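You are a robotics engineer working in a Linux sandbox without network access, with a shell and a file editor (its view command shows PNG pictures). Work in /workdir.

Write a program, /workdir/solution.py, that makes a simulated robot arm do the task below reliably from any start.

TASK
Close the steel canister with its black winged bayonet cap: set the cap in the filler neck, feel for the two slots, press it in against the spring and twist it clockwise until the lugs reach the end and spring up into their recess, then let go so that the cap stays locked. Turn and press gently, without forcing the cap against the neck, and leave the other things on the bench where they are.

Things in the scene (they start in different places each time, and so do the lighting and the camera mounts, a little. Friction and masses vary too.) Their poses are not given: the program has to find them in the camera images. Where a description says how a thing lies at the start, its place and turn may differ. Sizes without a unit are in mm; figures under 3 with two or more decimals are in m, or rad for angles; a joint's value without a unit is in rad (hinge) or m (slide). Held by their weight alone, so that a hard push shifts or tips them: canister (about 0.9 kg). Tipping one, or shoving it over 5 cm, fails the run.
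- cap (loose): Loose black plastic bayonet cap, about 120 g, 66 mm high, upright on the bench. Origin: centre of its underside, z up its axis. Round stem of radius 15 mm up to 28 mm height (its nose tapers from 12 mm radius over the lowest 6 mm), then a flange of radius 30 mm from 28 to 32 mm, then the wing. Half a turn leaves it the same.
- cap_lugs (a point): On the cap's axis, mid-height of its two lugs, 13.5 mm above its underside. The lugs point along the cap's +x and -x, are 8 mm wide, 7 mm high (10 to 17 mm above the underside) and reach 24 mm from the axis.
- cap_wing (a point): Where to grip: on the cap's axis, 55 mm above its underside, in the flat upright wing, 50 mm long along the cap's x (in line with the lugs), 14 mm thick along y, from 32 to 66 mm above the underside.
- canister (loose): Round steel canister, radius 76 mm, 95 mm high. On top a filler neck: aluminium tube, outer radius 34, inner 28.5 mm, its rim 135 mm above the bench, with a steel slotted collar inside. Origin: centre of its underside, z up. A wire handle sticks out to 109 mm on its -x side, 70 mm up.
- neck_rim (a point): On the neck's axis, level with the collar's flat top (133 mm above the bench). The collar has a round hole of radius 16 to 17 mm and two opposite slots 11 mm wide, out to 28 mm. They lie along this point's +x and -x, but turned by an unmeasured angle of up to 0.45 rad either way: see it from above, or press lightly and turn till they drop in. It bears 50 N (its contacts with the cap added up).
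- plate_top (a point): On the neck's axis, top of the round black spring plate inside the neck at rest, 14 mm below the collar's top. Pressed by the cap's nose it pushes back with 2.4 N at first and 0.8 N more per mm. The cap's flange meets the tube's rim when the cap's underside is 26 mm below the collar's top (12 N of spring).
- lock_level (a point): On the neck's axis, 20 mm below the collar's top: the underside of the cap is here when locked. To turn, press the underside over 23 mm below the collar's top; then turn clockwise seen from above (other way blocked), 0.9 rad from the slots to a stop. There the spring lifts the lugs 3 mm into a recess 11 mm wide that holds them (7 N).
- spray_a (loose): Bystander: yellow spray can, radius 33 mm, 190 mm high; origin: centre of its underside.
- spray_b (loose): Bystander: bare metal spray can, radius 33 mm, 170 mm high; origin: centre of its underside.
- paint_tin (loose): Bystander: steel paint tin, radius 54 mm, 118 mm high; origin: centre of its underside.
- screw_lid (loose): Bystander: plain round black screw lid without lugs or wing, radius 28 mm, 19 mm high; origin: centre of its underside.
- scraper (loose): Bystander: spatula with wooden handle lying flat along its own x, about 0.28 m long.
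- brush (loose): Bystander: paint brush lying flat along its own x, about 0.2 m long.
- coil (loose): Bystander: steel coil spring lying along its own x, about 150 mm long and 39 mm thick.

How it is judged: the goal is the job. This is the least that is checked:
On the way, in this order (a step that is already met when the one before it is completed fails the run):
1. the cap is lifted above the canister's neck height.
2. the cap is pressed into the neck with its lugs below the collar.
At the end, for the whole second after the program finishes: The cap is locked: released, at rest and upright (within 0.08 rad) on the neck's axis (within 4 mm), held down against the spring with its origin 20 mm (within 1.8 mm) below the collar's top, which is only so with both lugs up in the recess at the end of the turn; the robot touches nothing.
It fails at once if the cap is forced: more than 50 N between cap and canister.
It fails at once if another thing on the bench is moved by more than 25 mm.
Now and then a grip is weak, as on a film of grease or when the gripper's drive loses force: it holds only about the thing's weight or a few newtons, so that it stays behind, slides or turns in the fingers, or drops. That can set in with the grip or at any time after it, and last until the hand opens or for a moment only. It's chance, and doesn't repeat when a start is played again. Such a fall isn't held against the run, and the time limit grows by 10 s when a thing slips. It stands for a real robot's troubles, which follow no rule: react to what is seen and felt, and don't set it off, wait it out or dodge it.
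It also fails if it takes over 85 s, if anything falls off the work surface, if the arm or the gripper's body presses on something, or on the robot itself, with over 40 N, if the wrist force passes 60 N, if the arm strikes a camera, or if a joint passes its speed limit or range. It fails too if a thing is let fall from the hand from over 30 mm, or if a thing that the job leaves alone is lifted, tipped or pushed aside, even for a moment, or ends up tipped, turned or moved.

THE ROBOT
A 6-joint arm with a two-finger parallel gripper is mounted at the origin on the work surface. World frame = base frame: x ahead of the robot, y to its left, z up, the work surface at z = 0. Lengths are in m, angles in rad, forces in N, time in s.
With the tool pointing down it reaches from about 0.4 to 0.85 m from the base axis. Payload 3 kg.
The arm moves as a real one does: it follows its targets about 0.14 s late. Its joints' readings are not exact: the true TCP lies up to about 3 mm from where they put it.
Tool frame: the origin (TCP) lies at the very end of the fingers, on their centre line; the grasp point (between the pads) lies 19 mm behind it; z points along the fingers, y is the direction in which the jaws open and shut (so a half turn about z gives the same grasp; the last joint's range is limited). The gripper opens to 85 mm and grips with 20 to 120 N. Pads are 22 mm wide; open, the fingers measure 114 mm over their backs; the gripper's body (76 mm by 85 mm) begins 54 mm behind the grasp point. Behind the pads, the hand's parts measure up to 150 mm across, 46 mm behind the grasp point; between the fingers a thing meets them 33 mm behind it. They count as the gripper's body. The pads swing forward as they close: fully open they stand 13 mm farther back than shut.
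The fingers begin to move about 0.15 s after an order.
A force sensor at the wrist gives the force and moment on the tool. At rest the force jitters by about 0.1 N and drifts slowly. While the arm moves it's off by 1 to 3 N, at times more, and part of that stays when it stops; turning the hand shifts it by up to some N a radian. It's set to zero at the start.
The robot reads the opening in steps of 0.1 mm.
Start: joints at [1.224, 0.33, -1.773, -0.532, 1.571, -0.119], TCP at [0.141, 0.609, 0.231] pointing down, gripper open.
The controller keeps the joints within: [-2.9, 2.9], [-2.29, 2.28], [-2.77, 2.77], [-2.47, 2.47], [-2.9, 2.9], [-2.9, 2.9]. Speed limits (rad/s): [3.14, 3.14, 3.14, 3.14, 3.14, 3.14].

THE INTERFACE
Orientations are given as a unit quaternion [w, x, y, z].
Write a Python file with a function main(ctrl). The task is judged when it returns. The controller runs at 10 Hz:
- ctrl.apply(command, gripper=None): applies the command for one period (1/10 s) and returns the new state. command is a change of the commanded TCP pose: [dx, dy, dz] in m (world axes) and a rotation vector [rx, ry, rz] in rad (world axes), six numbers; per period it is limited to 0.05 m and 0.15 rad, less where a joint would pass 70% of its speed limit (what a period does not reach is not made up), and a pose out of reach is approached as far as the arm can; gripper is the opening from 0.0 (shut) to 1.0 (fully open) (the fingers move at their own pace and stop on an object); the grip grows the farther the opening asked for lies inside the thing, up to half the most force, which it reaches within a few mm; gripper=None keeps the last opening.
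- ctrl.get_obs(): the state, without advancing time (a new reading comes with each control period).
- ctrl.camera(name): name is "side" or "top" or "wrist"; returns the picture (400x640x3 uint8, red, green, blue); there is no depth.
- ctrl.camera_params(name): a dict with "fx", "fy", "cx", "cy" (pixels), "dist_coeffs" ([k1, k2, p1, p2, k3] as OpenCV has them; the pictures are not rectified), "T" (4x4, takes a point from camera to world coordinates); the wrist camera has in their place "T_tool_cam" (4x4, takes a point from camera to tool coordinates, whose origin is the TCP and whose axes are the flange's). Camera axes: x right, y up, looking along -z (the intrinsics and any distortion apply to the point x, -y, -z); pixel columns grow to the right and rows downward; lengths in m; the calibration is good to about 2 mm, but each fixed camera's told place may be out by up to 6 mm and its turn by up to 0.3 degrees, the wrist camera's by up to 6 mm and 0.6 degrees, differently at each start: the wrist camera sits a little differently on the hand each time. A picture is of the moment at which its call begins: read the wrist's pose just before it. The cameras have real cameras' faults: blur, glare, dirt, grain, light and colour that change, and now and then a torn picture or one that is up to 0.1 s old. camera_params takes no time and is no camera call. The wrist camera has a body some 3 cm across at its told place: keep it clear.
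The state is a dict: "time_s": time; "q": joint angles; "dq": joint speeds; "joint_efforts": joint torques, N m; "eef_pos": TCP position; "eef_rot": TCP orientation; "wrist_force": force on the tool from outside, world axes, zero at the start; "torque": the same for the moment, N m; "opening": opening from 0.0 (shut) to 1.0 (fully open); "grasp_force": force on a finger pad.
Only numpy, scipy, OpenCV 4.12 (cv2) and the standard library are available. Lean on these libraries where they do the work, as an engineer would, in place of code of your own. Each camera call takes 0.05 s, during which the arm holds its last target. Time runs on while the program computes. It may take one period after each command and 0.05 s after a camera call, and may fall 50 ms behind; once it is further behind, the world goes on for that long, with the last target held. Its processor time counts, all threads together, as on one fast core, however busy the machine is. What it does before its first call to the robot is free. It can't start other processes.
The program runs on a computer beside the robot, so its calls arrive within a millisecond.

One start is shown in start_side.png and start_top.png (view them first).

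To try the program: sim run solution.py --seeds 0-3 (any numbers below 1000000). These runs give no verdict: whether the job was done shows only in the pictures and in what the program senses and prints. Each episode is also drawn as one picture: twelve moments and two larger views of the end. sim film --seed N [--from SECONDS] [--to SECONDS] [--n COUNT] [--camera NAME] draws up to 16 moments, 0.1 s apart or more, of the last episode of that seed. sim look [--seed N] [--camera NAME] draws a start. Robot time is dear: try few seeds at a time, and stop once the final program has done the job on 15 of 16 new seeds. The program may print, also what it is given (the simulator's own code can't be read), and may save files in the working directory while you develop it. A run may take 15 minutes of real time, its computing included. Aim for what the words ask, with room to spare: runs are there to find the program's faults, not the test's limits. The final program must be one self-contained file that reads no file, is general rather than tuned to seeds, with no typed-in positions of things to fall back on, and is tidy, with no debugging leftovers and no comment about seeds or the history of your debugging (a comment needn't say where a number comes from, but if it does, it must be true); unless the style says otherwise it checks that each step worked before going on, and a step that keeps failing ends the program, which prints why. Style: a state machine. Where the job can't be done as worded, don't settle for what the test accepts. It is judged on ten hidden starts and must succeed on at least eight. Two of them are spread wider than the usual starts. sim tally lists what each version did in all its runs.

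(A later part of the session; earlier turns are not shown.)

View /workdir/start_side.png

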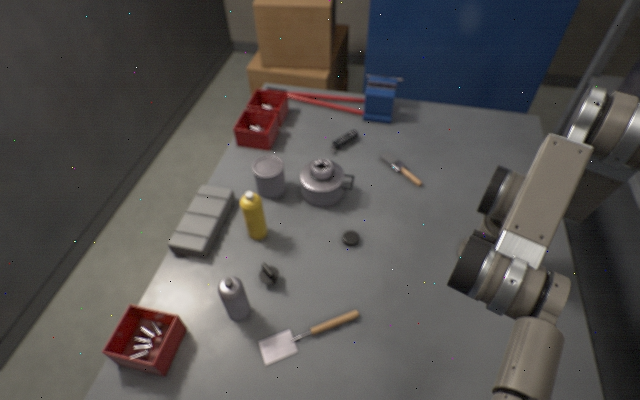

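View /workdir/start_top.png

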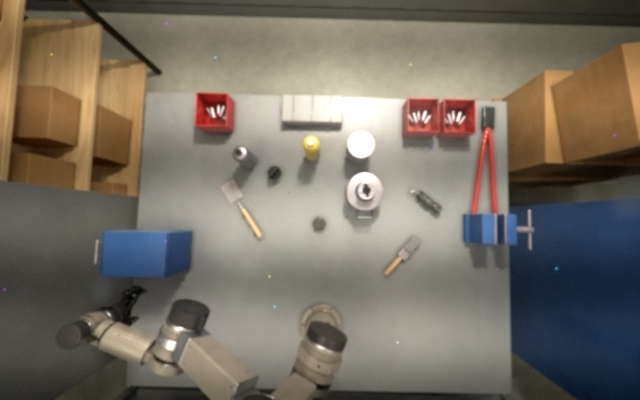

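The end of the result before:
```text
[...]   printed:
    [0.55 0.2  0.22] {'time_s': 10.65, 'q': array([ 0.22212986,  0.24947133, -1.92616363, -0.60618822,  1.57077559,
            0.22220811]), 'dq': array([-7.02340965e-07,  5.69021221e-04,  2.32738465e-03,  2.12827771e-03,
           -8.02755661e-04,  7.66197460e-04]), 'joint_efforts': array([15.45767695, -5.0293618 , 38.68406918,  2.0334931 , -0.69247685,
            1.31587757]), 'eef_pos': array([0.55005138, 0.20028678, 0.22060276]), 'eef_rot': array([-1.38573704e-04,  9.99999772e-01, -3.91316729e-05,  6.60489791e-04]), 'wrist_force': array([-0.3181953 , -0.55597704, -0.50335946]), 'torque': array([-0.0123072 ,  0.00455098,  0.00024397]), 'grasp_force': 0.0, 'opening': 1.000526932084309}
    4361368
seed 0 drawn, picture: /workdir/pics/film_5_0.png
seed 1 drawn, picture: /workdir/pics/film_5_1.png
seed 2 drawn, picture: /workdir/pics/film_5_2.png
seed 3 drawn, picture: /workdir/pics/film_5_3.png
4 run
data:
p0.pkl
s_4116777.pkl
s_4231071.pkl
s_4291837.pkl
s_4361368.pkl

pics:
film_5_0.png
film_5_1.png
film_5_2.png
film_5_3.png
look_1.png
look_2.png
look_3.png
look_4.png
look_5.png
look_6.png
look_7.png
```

```bash
cd /workdir; python3 -c "
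import cv2,numpy as np,pickle
rows=[]
for k in (4291837,4116777,4231071,4361368):
    s,l=pickle.load(open(f'data/s_{k}.pkl','rb'))
    rows.append(np.hstack([s[i][1] for i in (4,8,9)]))
cv2.imwrite('m.png',np.vstack(rows)[...,::-1])"
```

View /workdir/m.png

View /workdir/pics/film_5_0.png

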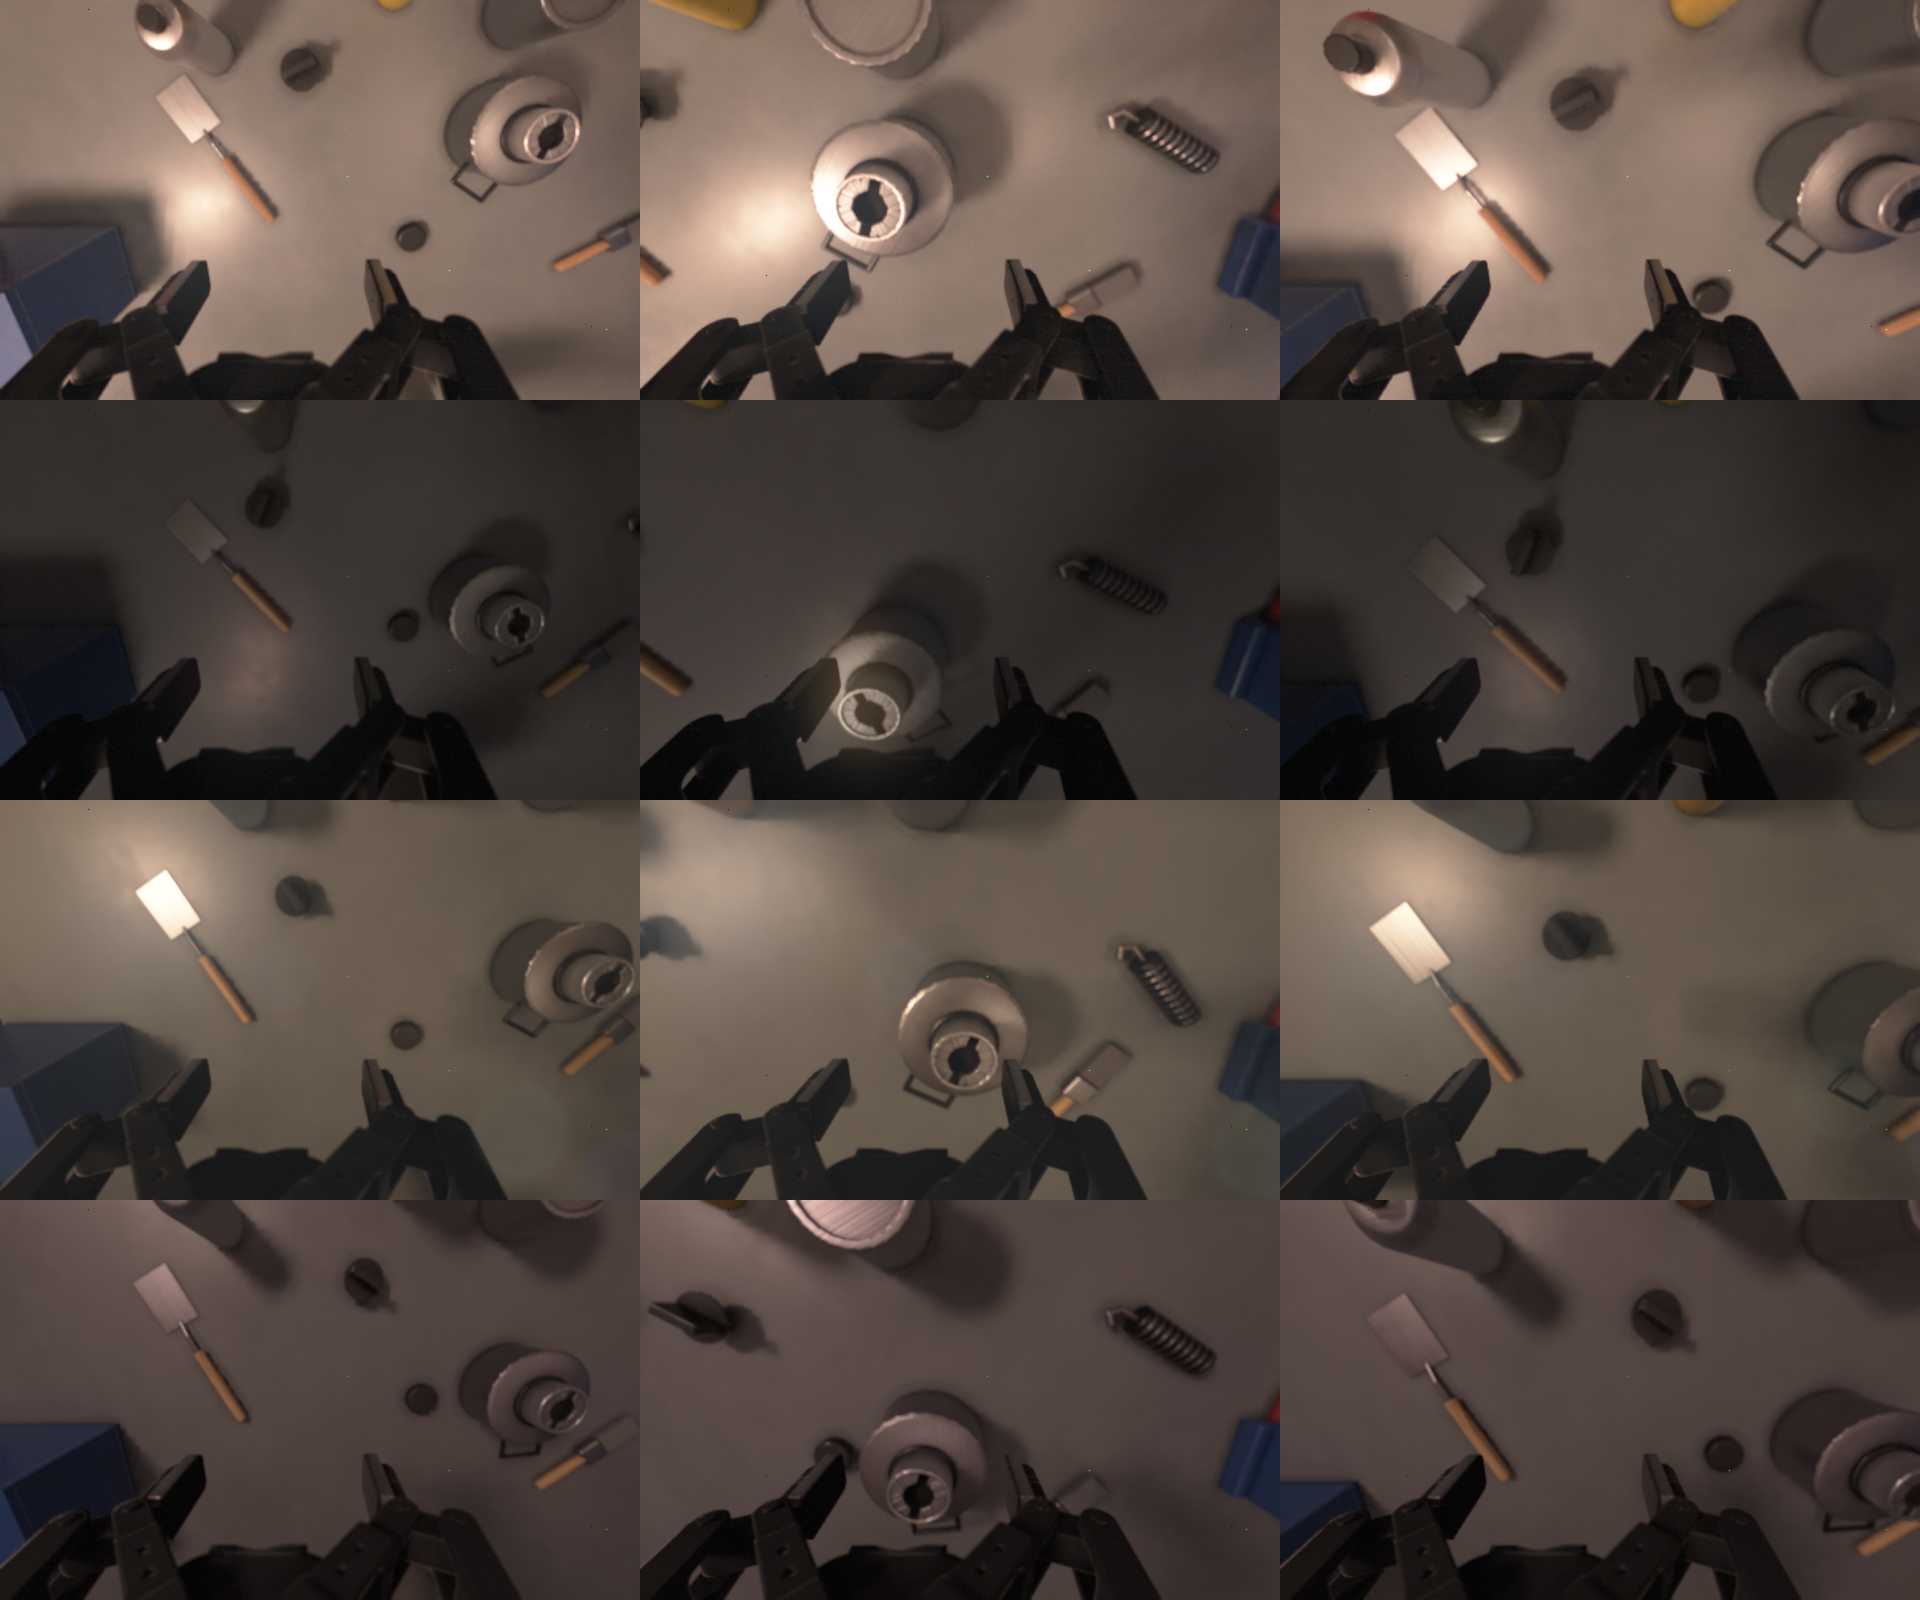

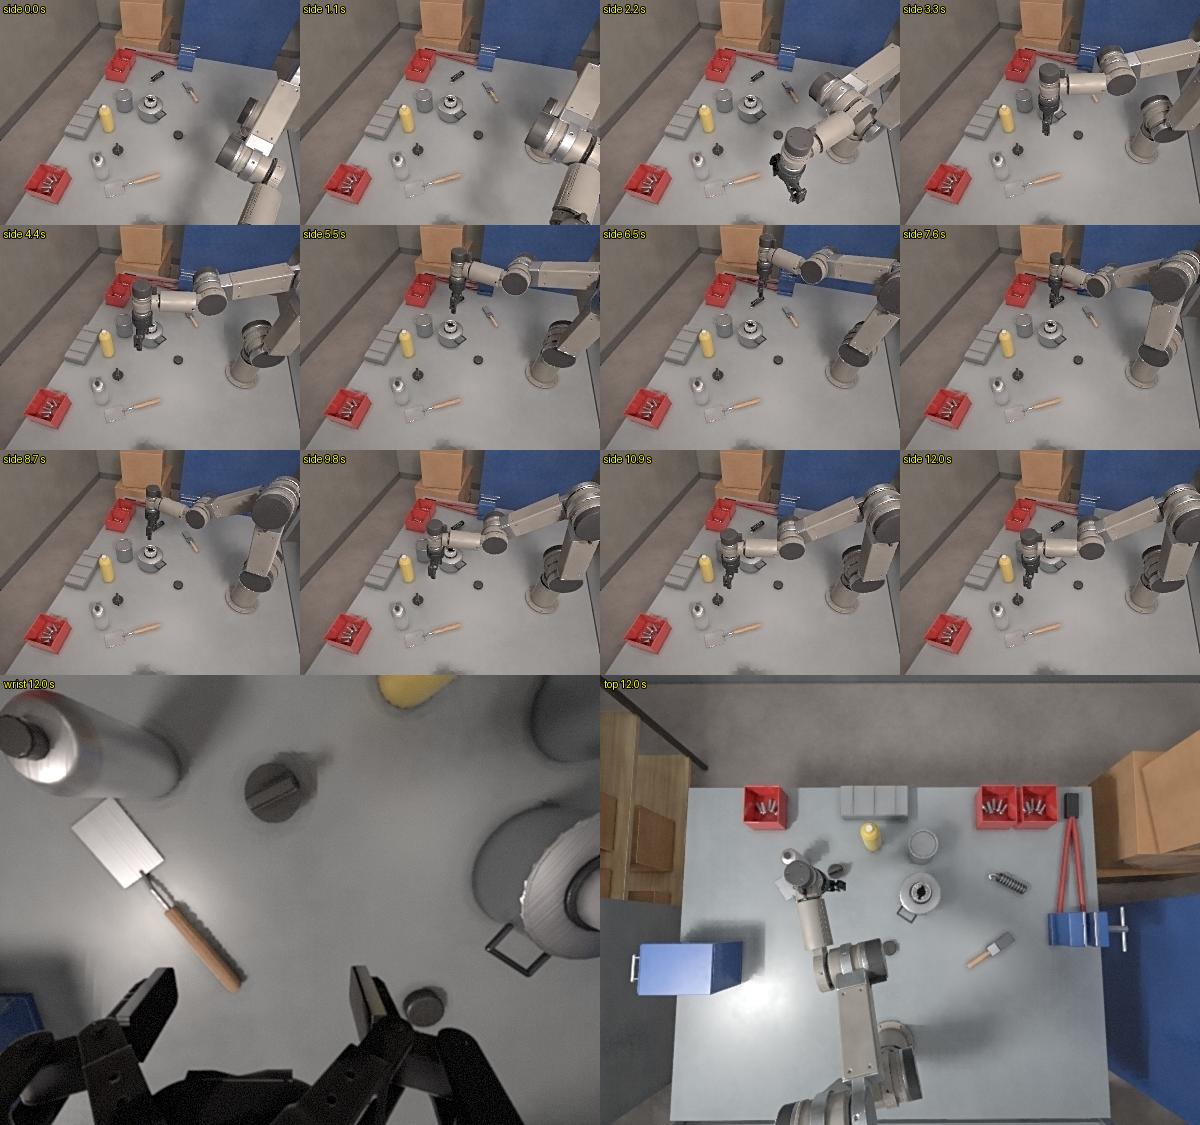

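```bash
cd /workdir; cat > v0.py <<'E'
import numpy as np, cv2, pickle, glob
from scipy.spatial.transform import Rotation as Rot
def Rq(q): return Rot.from_quat([q[1],q[2],q[3],q[0]])
class View:
    def __init__(s,name,img,par,o):
        s.name=name;s.par=par;s.img=img
        if name=='wrist':
            H=np.eye(4);H[:3,:3]=Rq(o['eef_rot']).as_matrix();H[:3,3]=o['eef_pos'];s.T=H@par['T_tool_cam']
        else: s.T=par['T']
        g=cv2.medianBlur(img,3).astype(np.float32).mean(2)
        s.L=np.log(g+8)
    def project(s,P):
        c=(P-s.T[:3,3])@s.T[:3,:3];x=-c[...,0]/c[...,2];y=c[...,1]/c[...,2]
        k1,k2,p1,p2,k3=s.par['dist_coeffs'];r=x*x+y*y;f=1+r*(k1+r*(k2+r*k3))
        return np.stack([s.par['fx']*(x*f+2*p1*x*y+p2*(r+2*x*x))+s.par['cx'],s.par['fy']*(y*f+p1*(r+2*y*y)+2*p2*x*y)+s.par['cy']],-1)
    def ortho(s,z,img):
        X,Y=np.meshgrid(np.arange(0.9,0.25,-.002),np.arange(.5,-.5,-.002),indexing='ij')
        return cv2.remap(img,s.project(np.stack([X,Y,X*0+z],-1)).astype(np.float32),None,cv2.INTER_LINEAR)
if __name__=='__main__':
    rows=[]
    for k in (4291837,4116777,4231071,4361368):
        s,l=pickle.load(open(f'data/s_{k}.pkl','rb'))
        V=[View(*s[i]) for i in (0,1,4,5)]
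        rows.append(np.hstack([v.ortho(.03,v.img) for v in V]))
    cv2.imwrite('m.png',np.vstack(rows)[...,::-1])
E
python3 v0.py
```

View /workdir/m.png

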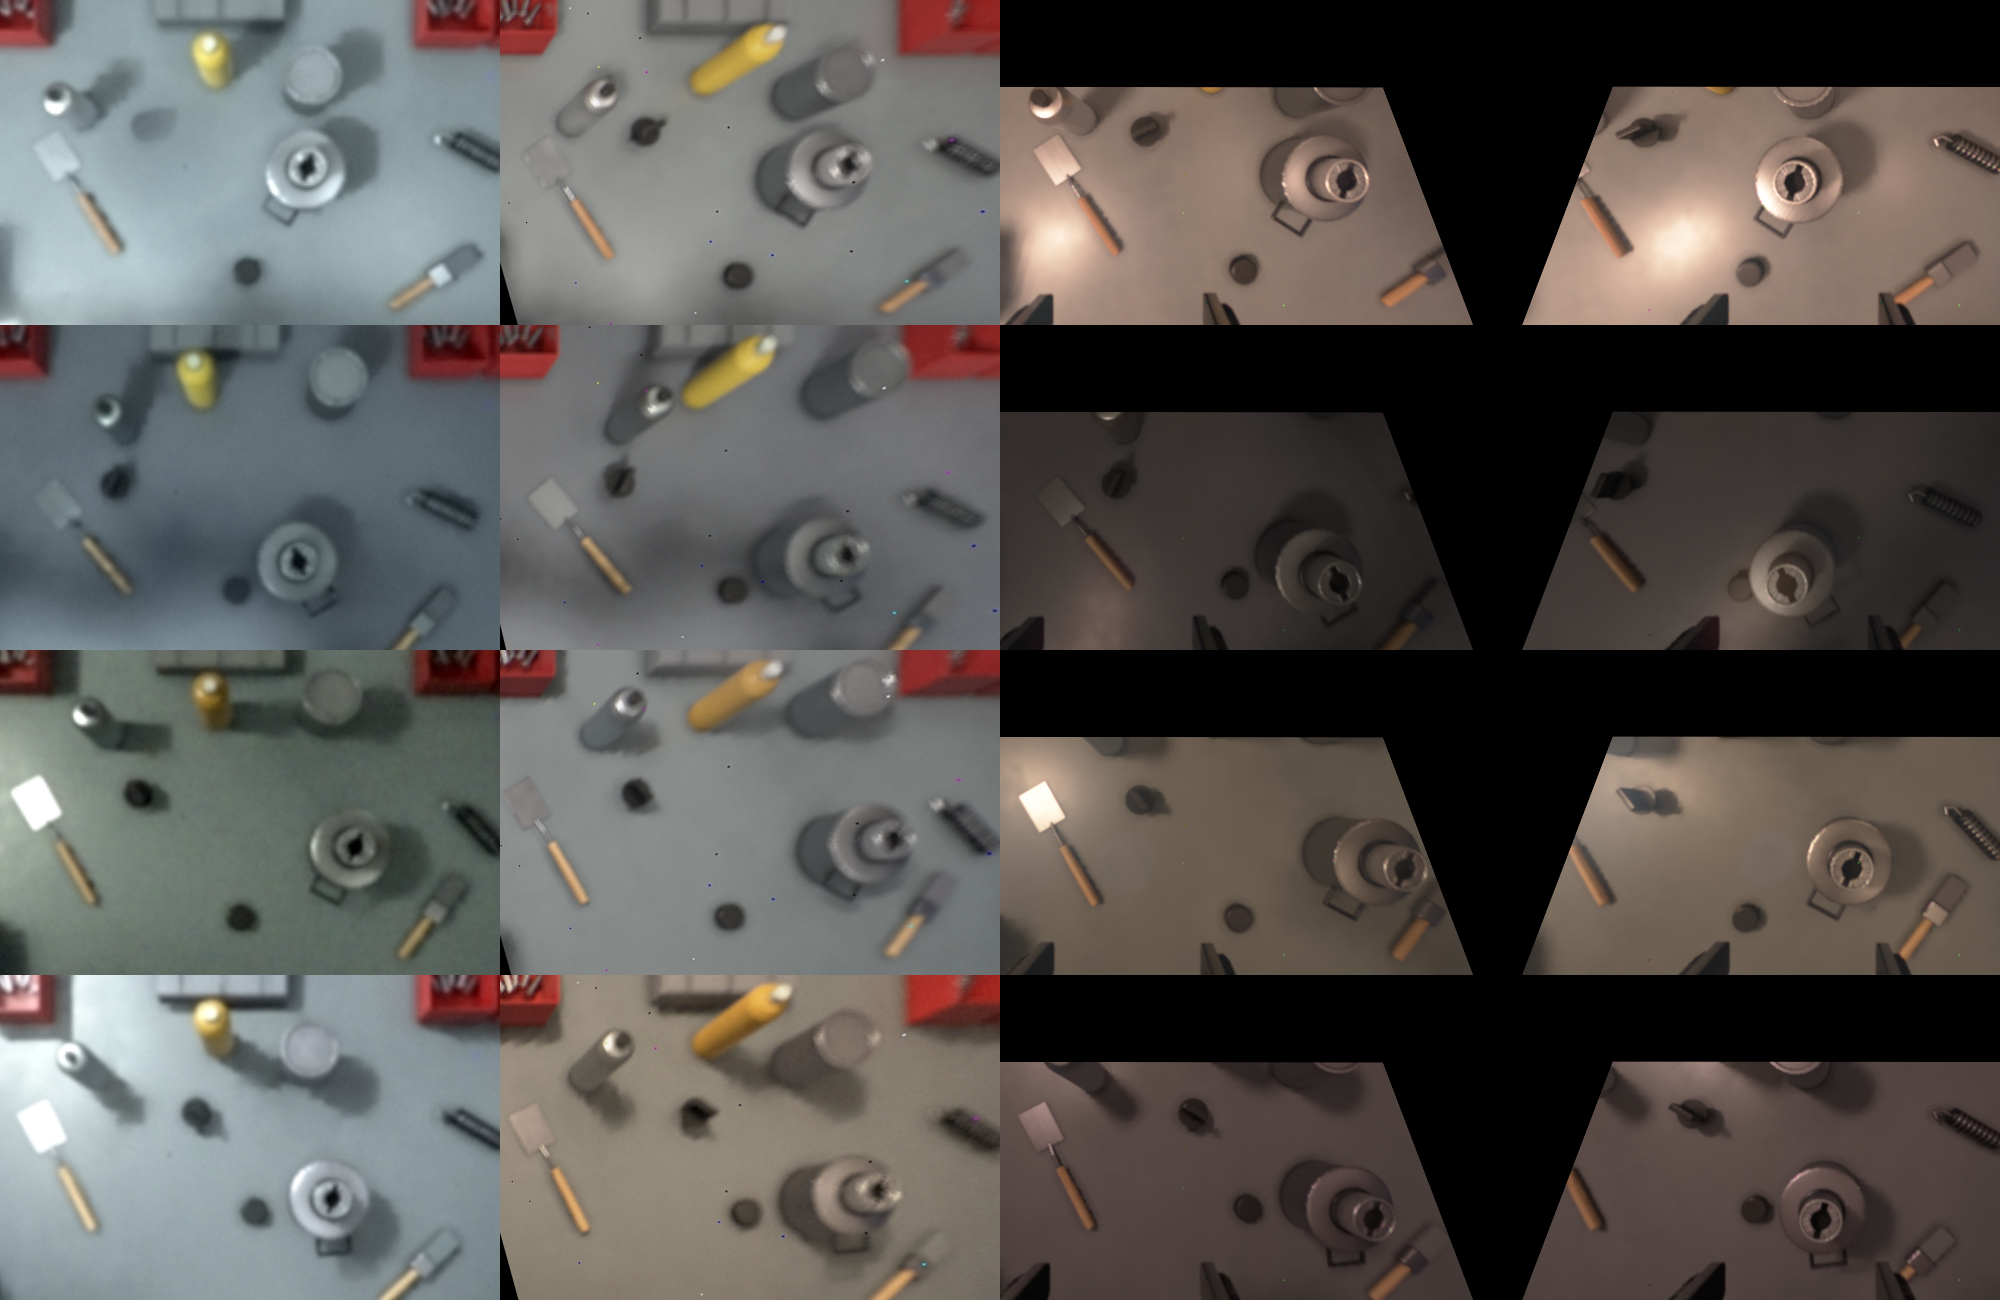

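```bash
cd /workdir; cat > v1.py <<'E'
from v0 import *
import time
CELL=.003
GX,GY=np.meshgrid(np.arange(.3,.9,CELL),np.arange(-.55,.55,CELL),indexing='ij')
def spots(views,z,core,r0,r1,n=5):
    m=int(r1/CELL)+1;u,v=np.mgrid[-m:m+1,-m:m+1]*CELL;r=np.hypot(u,v);sec=((np.arctan2(v,u)+np.pi)/(2*np.pi)*8).astype(int)%8
    ks=[(r<=core)]+[(r>=r0)&(r<=r1)&(sec==k) for k in range(8)]
    ks=[(k/k.sum()).astype(np.float32) for k in ks]
    tot=0;cnt=0
    for w in views:
        px=w.project(np.stack([GX,GY,GX*0+z],-1)).astype(np.float32)
        o=cv2.remap(w.L,px,None,cv2.INTER_LINEAR,borderMode=cv2.BORDER_REPLICATE)
        ok=(px[...,0]>10)&(px[...,0]<630)&(px[...,1]>10)&(px[...,1]<(250 if w.name=='wrist' else 390))
        f=[cv2.filter2D(o,-1,k) for k in ks]
        c=np.sort(np.tanh((np.array(f[1:])-f[0])/.3),0)[:4].mean(0)
        tot=tot+c*ok;cnt=cnt+ok
    s=(tot/(cnt+.5)).astype(np.float32);out=[]
    for i in range(n):
        k=np.unravel_index(s.argmax(),s.shape);out.append((GX[k],GY[k],s[k]))
        s[np.hypot(GX-GX[k],GY-GY[k])<.04]=-1
    return np.array(out)
if __name__=='__main__':
    np.set_printoptions(precision=3,suppress=True)
    for k in (4291837,4116777,4231071,4361368):
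        s,l=pickle.load(open(f'data/s_{k}.pkl','rb'))
        V=[View(*s[i]) for i in (0,1,4,5)]
        t=time.time()
        print(np.hstack([spots(V,.03,.024,.036,.046),spots(V,.13,.012,.02,.03)]),time.time()-t)
E
python3 v1.py
```

```text
[[ 0.642  0.206  0.701  0.549 -0.106  0.882]
 [ 0.354  0.014  0.58   0.684  0.365  0.401]
 [ 0.609 -0.412  0.429  0.9   -0.496  0.337]
 [ 0.579 -0.484  0.394  0.9   -0.355  0.319]
 [ 0.864  0.518  0.386  0.819 -0.55   0.305]] 0.49608659744262695
[[ 0.588  0.266  0.834  0.426 -0.097  0.866]
 [ 0.378  0.029  0.622  0.813  0.443  0.462]
 [ 0.84   0.065  0.559  0.813 -0.328  0.453]
 [ 0.852 -0.439  0.527  0.714  0.275  0.407]
 [ 0.552 -0.361  0.46   0.717  0.224  0.342]] 0.4669620990753174
[[ 0.603  0.218  0.703  0.495 -0.193  0.825]
 [ 0.366  0.014  0.588  0.756  0.284  0.52 ]
 [ 0.567 -0.421  0.467  0.597  0.2    0.437]
 [ 0.858  0.14   0.432  0.834  0.47   0.408]
 [ 0.858  0.05   0.385  0.369  0.014  0.346]] 0.43625569343566895
[[ 0.618  0.107  0.85   0.453 -0.148  0.882]
 [ 0.426 -0.004  0.683  0.9   -0.358  0.374]
 [ 0.609 -0.412  0.556  0.726  0.299  0.329]
 [ 0.573 -0.478  0.555  0.804  0.11   0.295]
 [ 0.843  0.128  0.545  0.9   -0.493  0.292]] 0.403717041015625
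```

```bash
cd /workdir; (cat v0.py | sed '/^if __name__/,$d'; sed '1d;/^if __name__/,$d' v1.py; sed '/^def main/,$d' p1.py; cat <<'E'
def main(ctrl):
    a=A(ctrl)
    a.shot('top');a.shot('side')
    a.move(a.p+[0,0,0.1],a.R,settle=0)
    a.move([0.56,0.2,0.33],down(0),v=.45,settle=3);a.shot()
    a.move([0.56,-0.15,0.33],down(0),v=.45,settle=3);a.shot()
    V=[View(*s) for s in a.shots]
    cap=max(spots(V,.03,.024,.036,.046)[:2],key=lambda c:c[1]);neck=spots(V,.13,.012,.02,.03)[0]
    print(cap,neck)
    for y in (0,1.5,-1.5):
        a.move([neck[0]-.02*np.cos(y),neck[1]-.02*np.sin(y),.2],down(y),w=1.4,settle=4);a.shot();a.shot();a.shot()
    a.move(a.p+[0,0,.03],a.R,settle=0)
    for y in (-1.5,0,1.5):
        a.move([cap[0],cap[1],.23],down(y),w=1.4,settle=4);a.shot();a.shot();a.shot()
    k=int(ctrl.camera_params('top')['T'][0,3]*1e7)
    pickle.dump((a.shots,a.log,cap,neck),open(f'data/c_{k}.pkl','wb'));print(k)
E
) > p2.py; sim run p2.py --seeds 0-5 | grep -v drawn
python3 -c "
from v0 import *
rows=[]
for f in sorted(glob.glob('data/c_*')):
    s,l,cap,neck=pickle.load(open(f,'rb'));r=[]
    for i in range(6):
        v=View(*s[4+3*i]);im=np.median([s[4+3*i+j][1] for j in range(3)],0).astype(np.float32)
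        c=v.project(np.array([*neck[:2],.133] if i<3 else [*cap[:2],.04]))
        p=cv2.getRectSubPix(im,(110,110) if i<3 else (90,90),tuple(c));p=p/np.percentile(p,98)*255
        r.append(cv2.resize(p,(320,320),interpolation=cv2.INTER_CUBIC))
    rows.append(np.hstack(r))
cv2.imwrite('m.png',np.vstack(rows)[...,::-1].clip(0,255).astype(np.uint8))"
```

View /workdir/m.png

```text
seed 0: ran (21.47 s, 0.27 s of it while the program computed)
  peaks (forces smoothed over 0.04 s; joint_speed as a share of its limit): {'wrist_N': 1.44, 'joint_speed': 0.43}
  printed:
    [0.642      0.203      0.66814733] [ 0.549      -0.106       0.88299155]
    4291837
seed 1: ran (22.15 s, 0.25 s of it while the program computed)
  peaks (forces smoothed over 0.04 s; joint_speed as a share of its limit): {'wrist_N': 1.44, 'joint_speed': 0.43}
  printed:
    [0.588      0.263      0.80663365] [ 0.429      -0.097       0.79367065]
    4116777
seed 2: ran (22.22 s, 0.32 s of it while the program computed)
  peaks (forces smoothed over 0.04 s; joint_speed as a share of its limit): {'wrist_N': 1.51, 'joint_speed': 0.43}
  printed:
    [0.603      0.218      0.71739602] [ 0.495     -0.193      0.8214376]
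    4231071
seed 3: ran (21.63 s, 0.33 s of it while the program computed)
  peaks (forces smoothed over 0.04 s; joint_speed as a share of its limit): {'wrist_N': 1.56, 'joint_speed': 0.43}
  printed:
    [0.621      0.107      0.85665184] [ 0.453      -0.148       0.88165444]
    4361368
seed 4: ran (21.37 s, 0.28 s of it while the program computed)
  peaks (forces smoothed over 0.04 s; joint_speed as a share of its limit): {'wrist_N': 1.5, 'joint_speed': 0.43}
  printed:
    [0.537      0.179      0.87055773] [ 0.582      -0.124       0.88659221]
    4127338
seed 5: ran (21.78 s, 0.38 s of it while the program computed)
  peaks (forces smoothed over 0.04 s; joint_speed as a share of its limit): {'wrist_N': 1.68, 'joint_speed': 0.43}
  printed:
    [0.39       0.164      0.67443717] [ 0.501      -0.166       0.88238633]
    4216310
6 run
```

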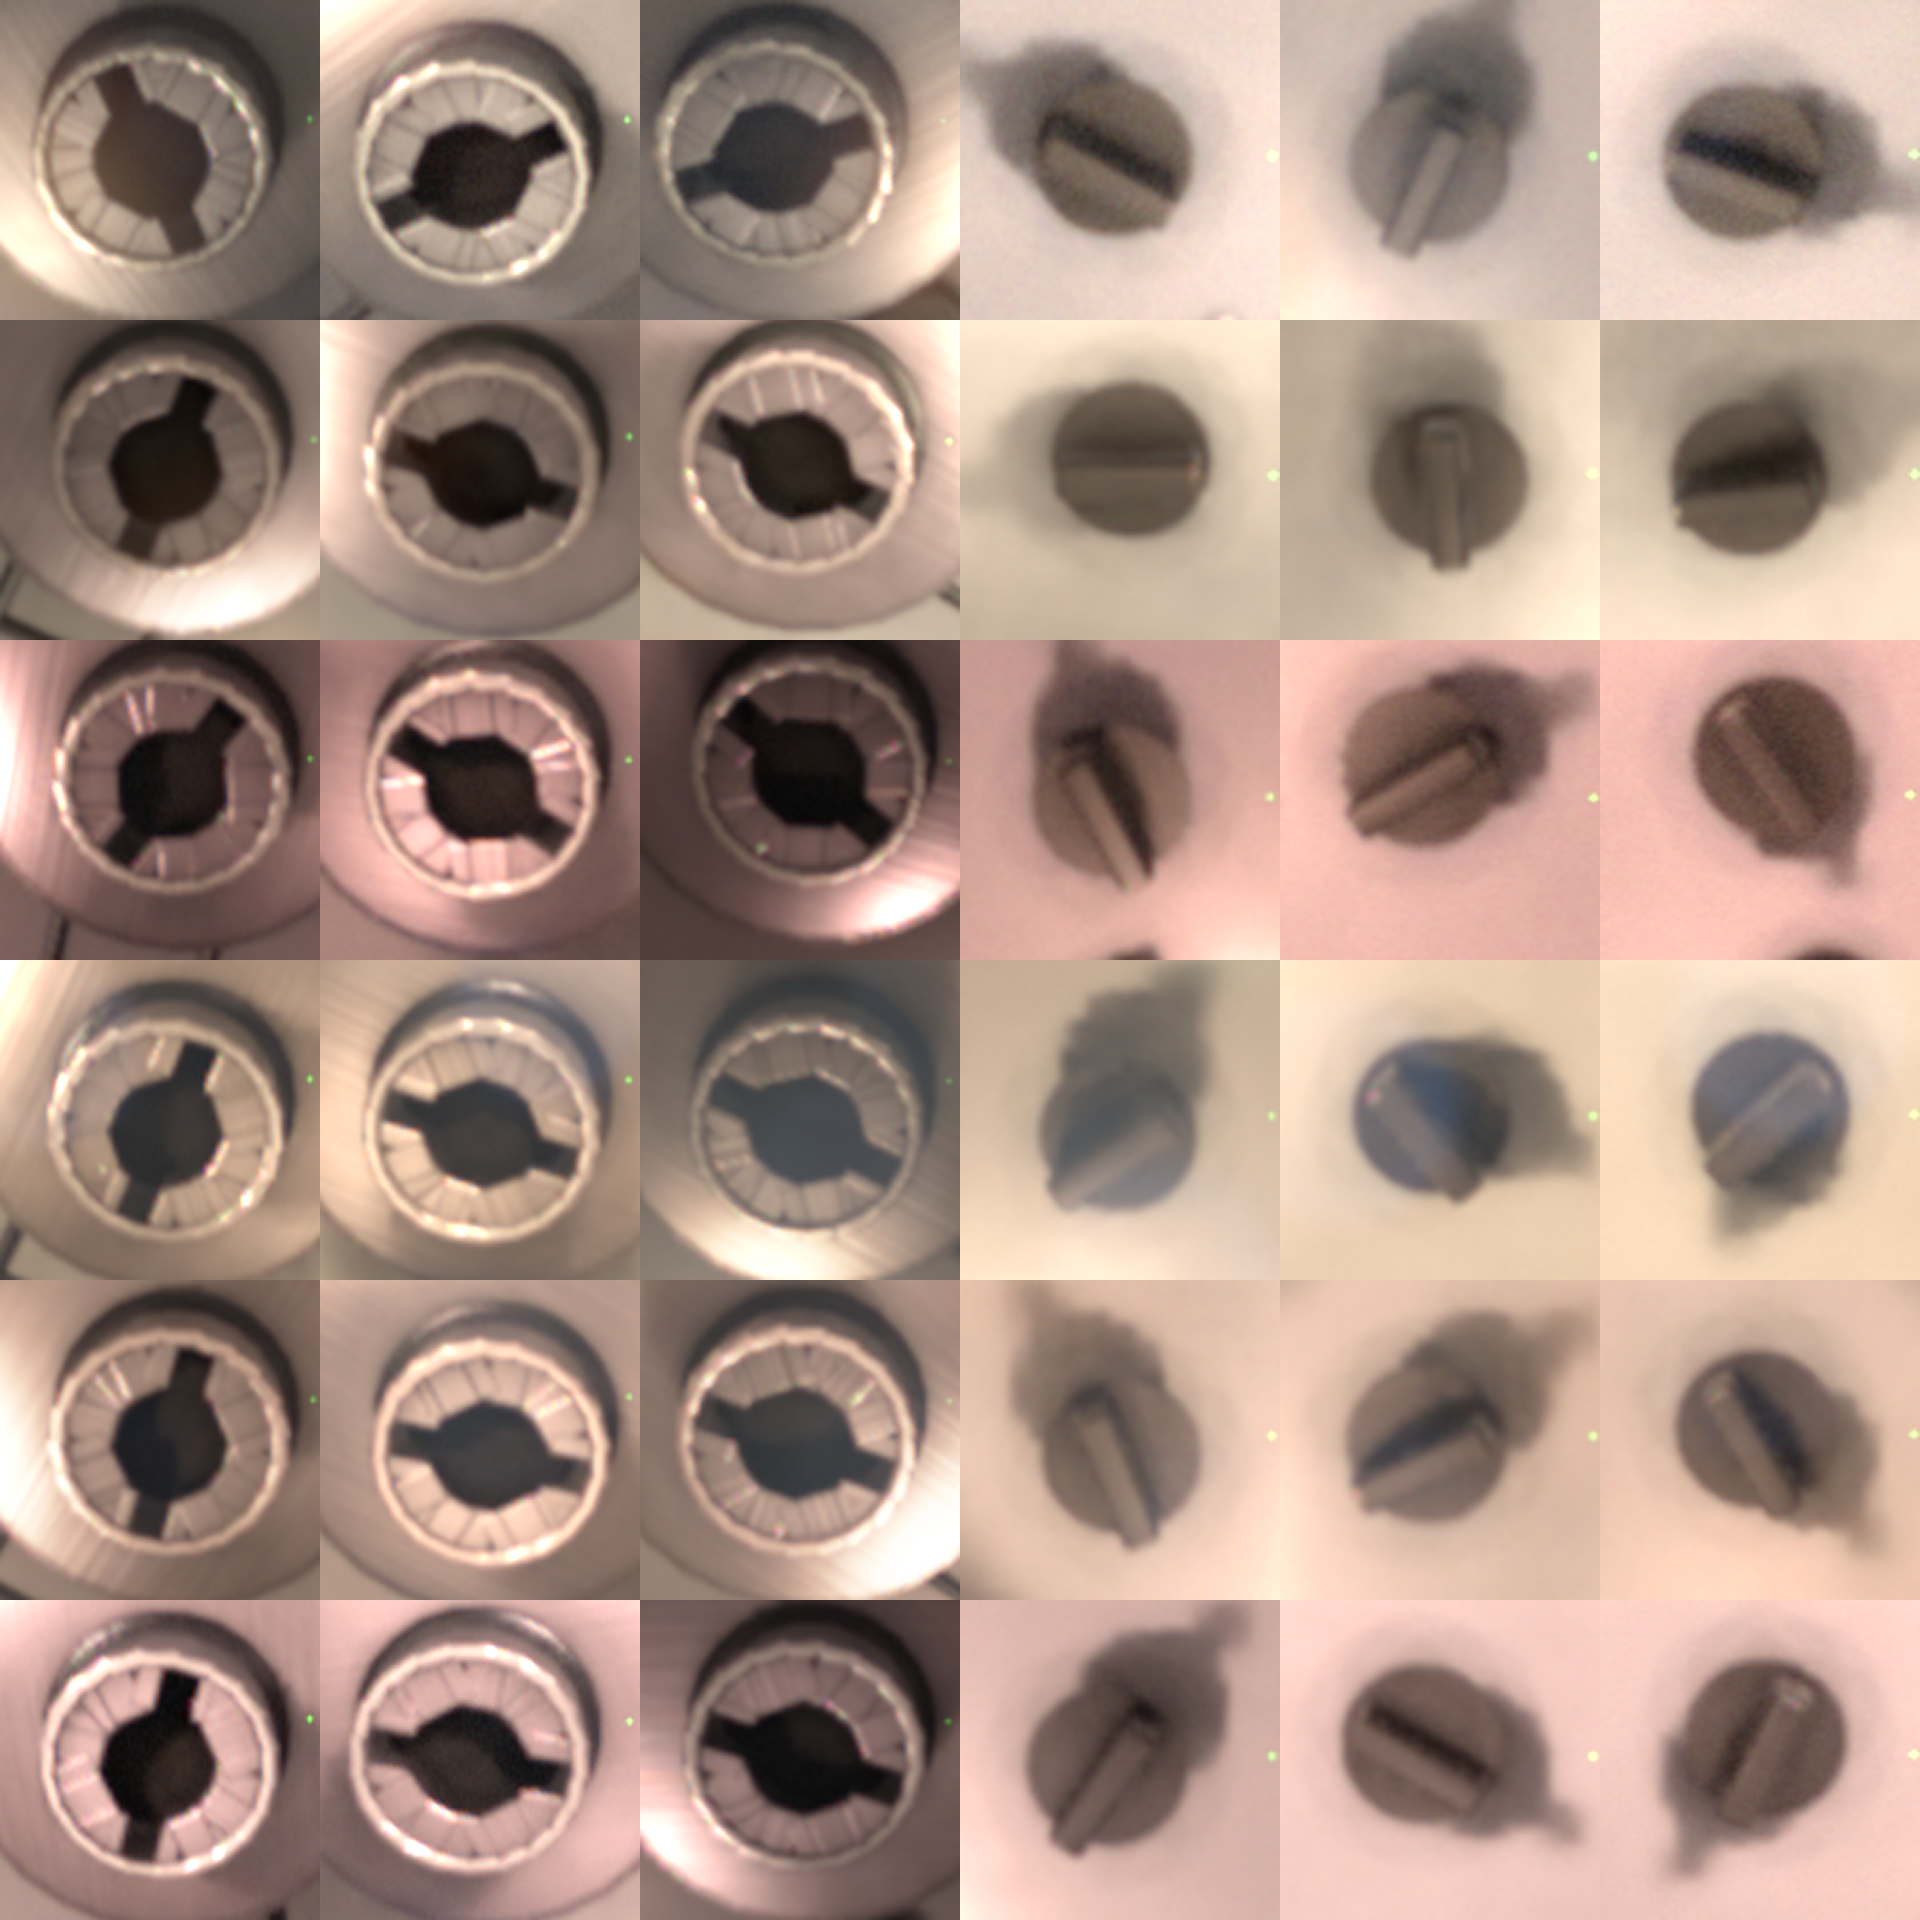

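```bash
cd /workdir; python3 -c "
import scipy;print(scipy.__version__)
from v0 import *
np.set_printoptions(precision=2,suppress=True,linewidth=200)
rows=[]
for f in sorted(glob.glob('data/c_*'))[2:]:
    s,l,cap,neck=pickle.load(open(f,'rb'));r=[]
    for i in range(3):
        v=View(*s[4+3*i]);X,Y=np.meshgrid(np.arange(-.05,.05,.0002),np.arange(-.05,.05,.0002))
        p=cv2.remap(v.img,v.project(np.stack([X+neck[0],Y+neck[1],X*0+.134],-1)).astype(np.float32),None,cv2.INTER_CUBIC);r.append(p/np.percentile(p,98)*255)
    rows.append(np.hstack(r))
cv2.imwrite('m.png',np.vstack(rows[:2])[...,::-1].clip(0,255).astype(np.uint8))
for p,q,o in l[::3]: print(o['time_s'].__round__(1),(o['eef_pos']-p)*1e3,o['wrist_force'],o['torque'])
"
```

View /workdir/m.png

```text
1.16.1
0.2 [ 0.01 -0.   -7.37] [ 0.08  0.41 -0.2 ] [0.03 0.   0.  ]
0.5 [  0.2    0.57 -33.  ] [-0.8  -1.2  -0.13] [ 0.01  0.01 -0.  ]
0.8 [-2.34  2.83 -5.85] [-0.1   0.24 -0.11] [ 0.01 -0.01 -0.  ]
1.1 [-18.78  19.12   2.43] [ 0.01  0.57 -0.73] [0.03 0.03 0.  ]
1.4 [-30.61  29.81   0.71] [-0.2  -0.32 -0.48] [ 0.02  0.02 -0.  ]
1.7 [-37.15  36.85   0.82] [0.61 0.07 1.27] [-0.    0.01  0.  ]
2.0 [-38.28  38.26   0.84] [-0.41  0.23  0.67] [-0.01 -0.    0.  ]
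2.3 [-36.95  32.14   0.31] [ 1.61 -0.96 -0.33] [-0.02 -0.02  0.  ]
2.6 [-26.15  22.14   1.38] [ 0.47 -0.59 -1.21] [-0.03 -0.03 -0.  ]
2.9 [-7.14  6.33  2.28] [ 0.02 -0.86 -1.01] [-0.03 -0.02 -0.02]
3.2 [-0.26  0.45  0.84] [ 0.09 -0.58 -0.26] [-0.01  0.   -0.02]
3.5 [ 1.93 28.94 -0.25] [-0.59  1.57 -0.16] [ 0.06 -0.   -0.02]
3.9 [ 0.97 51.31 -1.46] [-0.36 -0.56 -0.36] [ 0.02  0.   -0.01]
4.2 [ 0.9  51.38 -1.37] [ 0.92 -0.95 -0.89] [-0.04 -0.02 -0.02]
4.5 [-2.27 28.48 -0.96] [-0.7  -1.19  0.41] [-0.05  0.   -0.  ]
4.8 [-1.4   1.78 -0.34] [ 0.1  -0.63 -0.33] [-0.03  0.   -0.  ]
5.4 [10.8  -1.04 10.2 ] [ 1.11 -0.52  0.79] [-0.02 -0.06  0.  ]
5.7 [23.64 -1.27 21.54] [-0.12 -0.48  0.88] [-0.01 -0.01 -0.  ]
6.0 [23.61 -1.45 21.58] [-0.52 -0.89 -0.21] [-0.    0.01 -0.01]
6.3 [ 9.18 -0.99  7.33] [-0.77 -0.25 -1.34] [-0.    0.03 -0.01]
6.6 [ 0.82 -0.18  0.68] [ 0.26 -0.08  0.02] [ 0.    0.01 -0.  ]
7.1 [-0.48  0.68  0.65] [ 0.24 -0.65 -0.1 ] [-0.02  0.01 -0.01]
7.4 [-3.59  2.83  0.7 ] [-0.12 -0.47 -0.37] [-0.01 -0.   -0.02]
7.7 [-5.    3.85  0.14] [-0.67 -0.69 -0.35] [ 0.    0.   -0.01]
8.0 [-5.02  3.85  0.29] [-0.67 -0.3   0.12] [-0.  0.  0.]
8.3 [-4.47  3.3   0.54] [-0.39  0.14  0.18] [-0.    0.01  0.01]
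8.6 [-3.42  2.3   0.77] [ 0.26 -0.04 -0.21] [-0.    0.    0.01]
8.9 [-1.15  0.63  1.18] [-0.16 -0.3  -0.43] [-0.01 -0.   -0.  ]
9.3 [ 0.37 -0.09  1.07] [-0.37 -0.14 -0.29] [ 0.   -0.   -0.01]
9.6 [ 0.2  -1.32  0.77] [-0.43  0.11 -0.33] [-0.01  0.01 -0.01]
9.9 [ 0.19 -4.15  0.77] [-0.5  -0.5   0.26] [0.01 0.   0.01]
10.2 [ 0.68 -6.74  0.75] [ 0.06 -1.1  -0.24] [-0.  0. -0.]
10.5 [ 1.56 -7.53  0.56] [-0.06 -0.26 -0.07] [0.01 0.01 0.01]
10.8 [ 1.45 -7.5   0.4 ] [-0.61  0.13 -0.38] [-0.01 -0.01 -0.02]
11.1 [ 1.47 -7.36  0.31] [ 0.18 -0.54 -0.83] [-0.01  0.    0.01]
11.4 [ 1.57 -7.12  0.33] [-0.14 -0.53 -0.04] [-0.01  0.02 -0.02]
11.7 [ 1.71 -6.75  0.39] [ 0.12 -0.45 -0.84] [-0.01 -0.01 -0.  ]
12.0 [ 1.88 -6.3   0.52] [-0.09 -0.84 -0.63] [ 0.    0.01 -0.01]
12.3 [ 2.03 -5.73  0.63] [-0.28 -1.09 -0.05] [-0. -0. -0.]
12.6 [ 1.86 -4.55  0.59] [-0.15 -1.02 -0.33] [-0.01 -0.    0.01]
12.9 [ 0.57 -0.38  0.48] [-0.3  -0.44 -0.47] [-0.01  0.01 -0.01]
13.4 [ -2.58   1.58 -18.25] [-0.43 -1.02 -1.03] [-0.    0.03  0.  ]
13.7 [-6.8  -6.3  -2.76] [-0.63 -1.31 -0.62] [-0.03  0.02 -0.01]
14.0 [-15.97 -21.71   2.34] [-1.52 -0.69 -0.02] [-0.03  0.03 -0.01]
14.3 [-20.75 -29.1    2.82] [ 0.02 -0.36 -0.25] [0.   0.02 0.01]
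14.6 [-19.83 -27.68   3.05] [-0.02 -1.32  0.13] [-0.  0. -0.]
14.9 [-12.97 -17.42   3.1 ] [-0.93 -0.64  0.25] [ 0.01 -0.   -0.01]
15.2 [-1.67 -1.5   1.97] [ 0.03 -0.11  0.1 ] [ 0.02 -0.    0.01]
15.5 [0.01 0.11 0.81] [-0.37 -0.77 -0.32] [-0.01  0.01  0.  ]
15.9 [0.06 0.13 0.57] [-0.37 -0.97 -0.02] [-0.01  0.   -0.  ]
16.2 [0.09 0.1  0.6 ] [ 0.47 -1.2   0.63] [-0.01  0.   -0.  ]
16.5 [0.08 0.1  0.59] [-0.37 -0.9  -0.46] [-0.01  0.01 -0.02]
16.8 [0.1  0.12 0.62] [ 0.57  0.07 -0.97] [-0.   -0.01  0.  ]
17.1 [0.09 0.1  0.59] [ 0.12 -0.42 -0.62] [-0.   -0.   -0.01]
17.4 [0.08 0.12 0.58] [-0.27 -0.64 -0.51] [-0.01  0.01 -0.  ]
17.7 [0.11 0.11 0.63] [ 0.13 -0.49 -0.28] [-0.01  0.02 -0.  ]
18.2 [0.08 0.12 0.6 ] [ 0.49 -1.04 -0.19] [-0.01  0.01 -0.01]
18.5 [0.39 0.12 0.9 ] [ 0.07 -0.12  0.12] [-0.   -0.   -0.01]
18.8 [0.42 0.12 0.94] [-0.2  -0.4  -0.42] [-0.01  0.02 -0.01]
19.1 [0.39 0.14 0.9 ] [-0.02 -0.29 -0.55] [0. 0. 0.]
19.4 [0.42 0.11 0.93] [ 0.25 -1.05 -0.29] [ 0.01 -0.    0.  ]
19.7 [0.4  0.12 0.91] [0.21 0.31 0.06] [-0.    0.    0.01]
20.0 [0.38 0.57 0.92] [-0.14  0.18  0.06] [-0.    0.    0.01]
```

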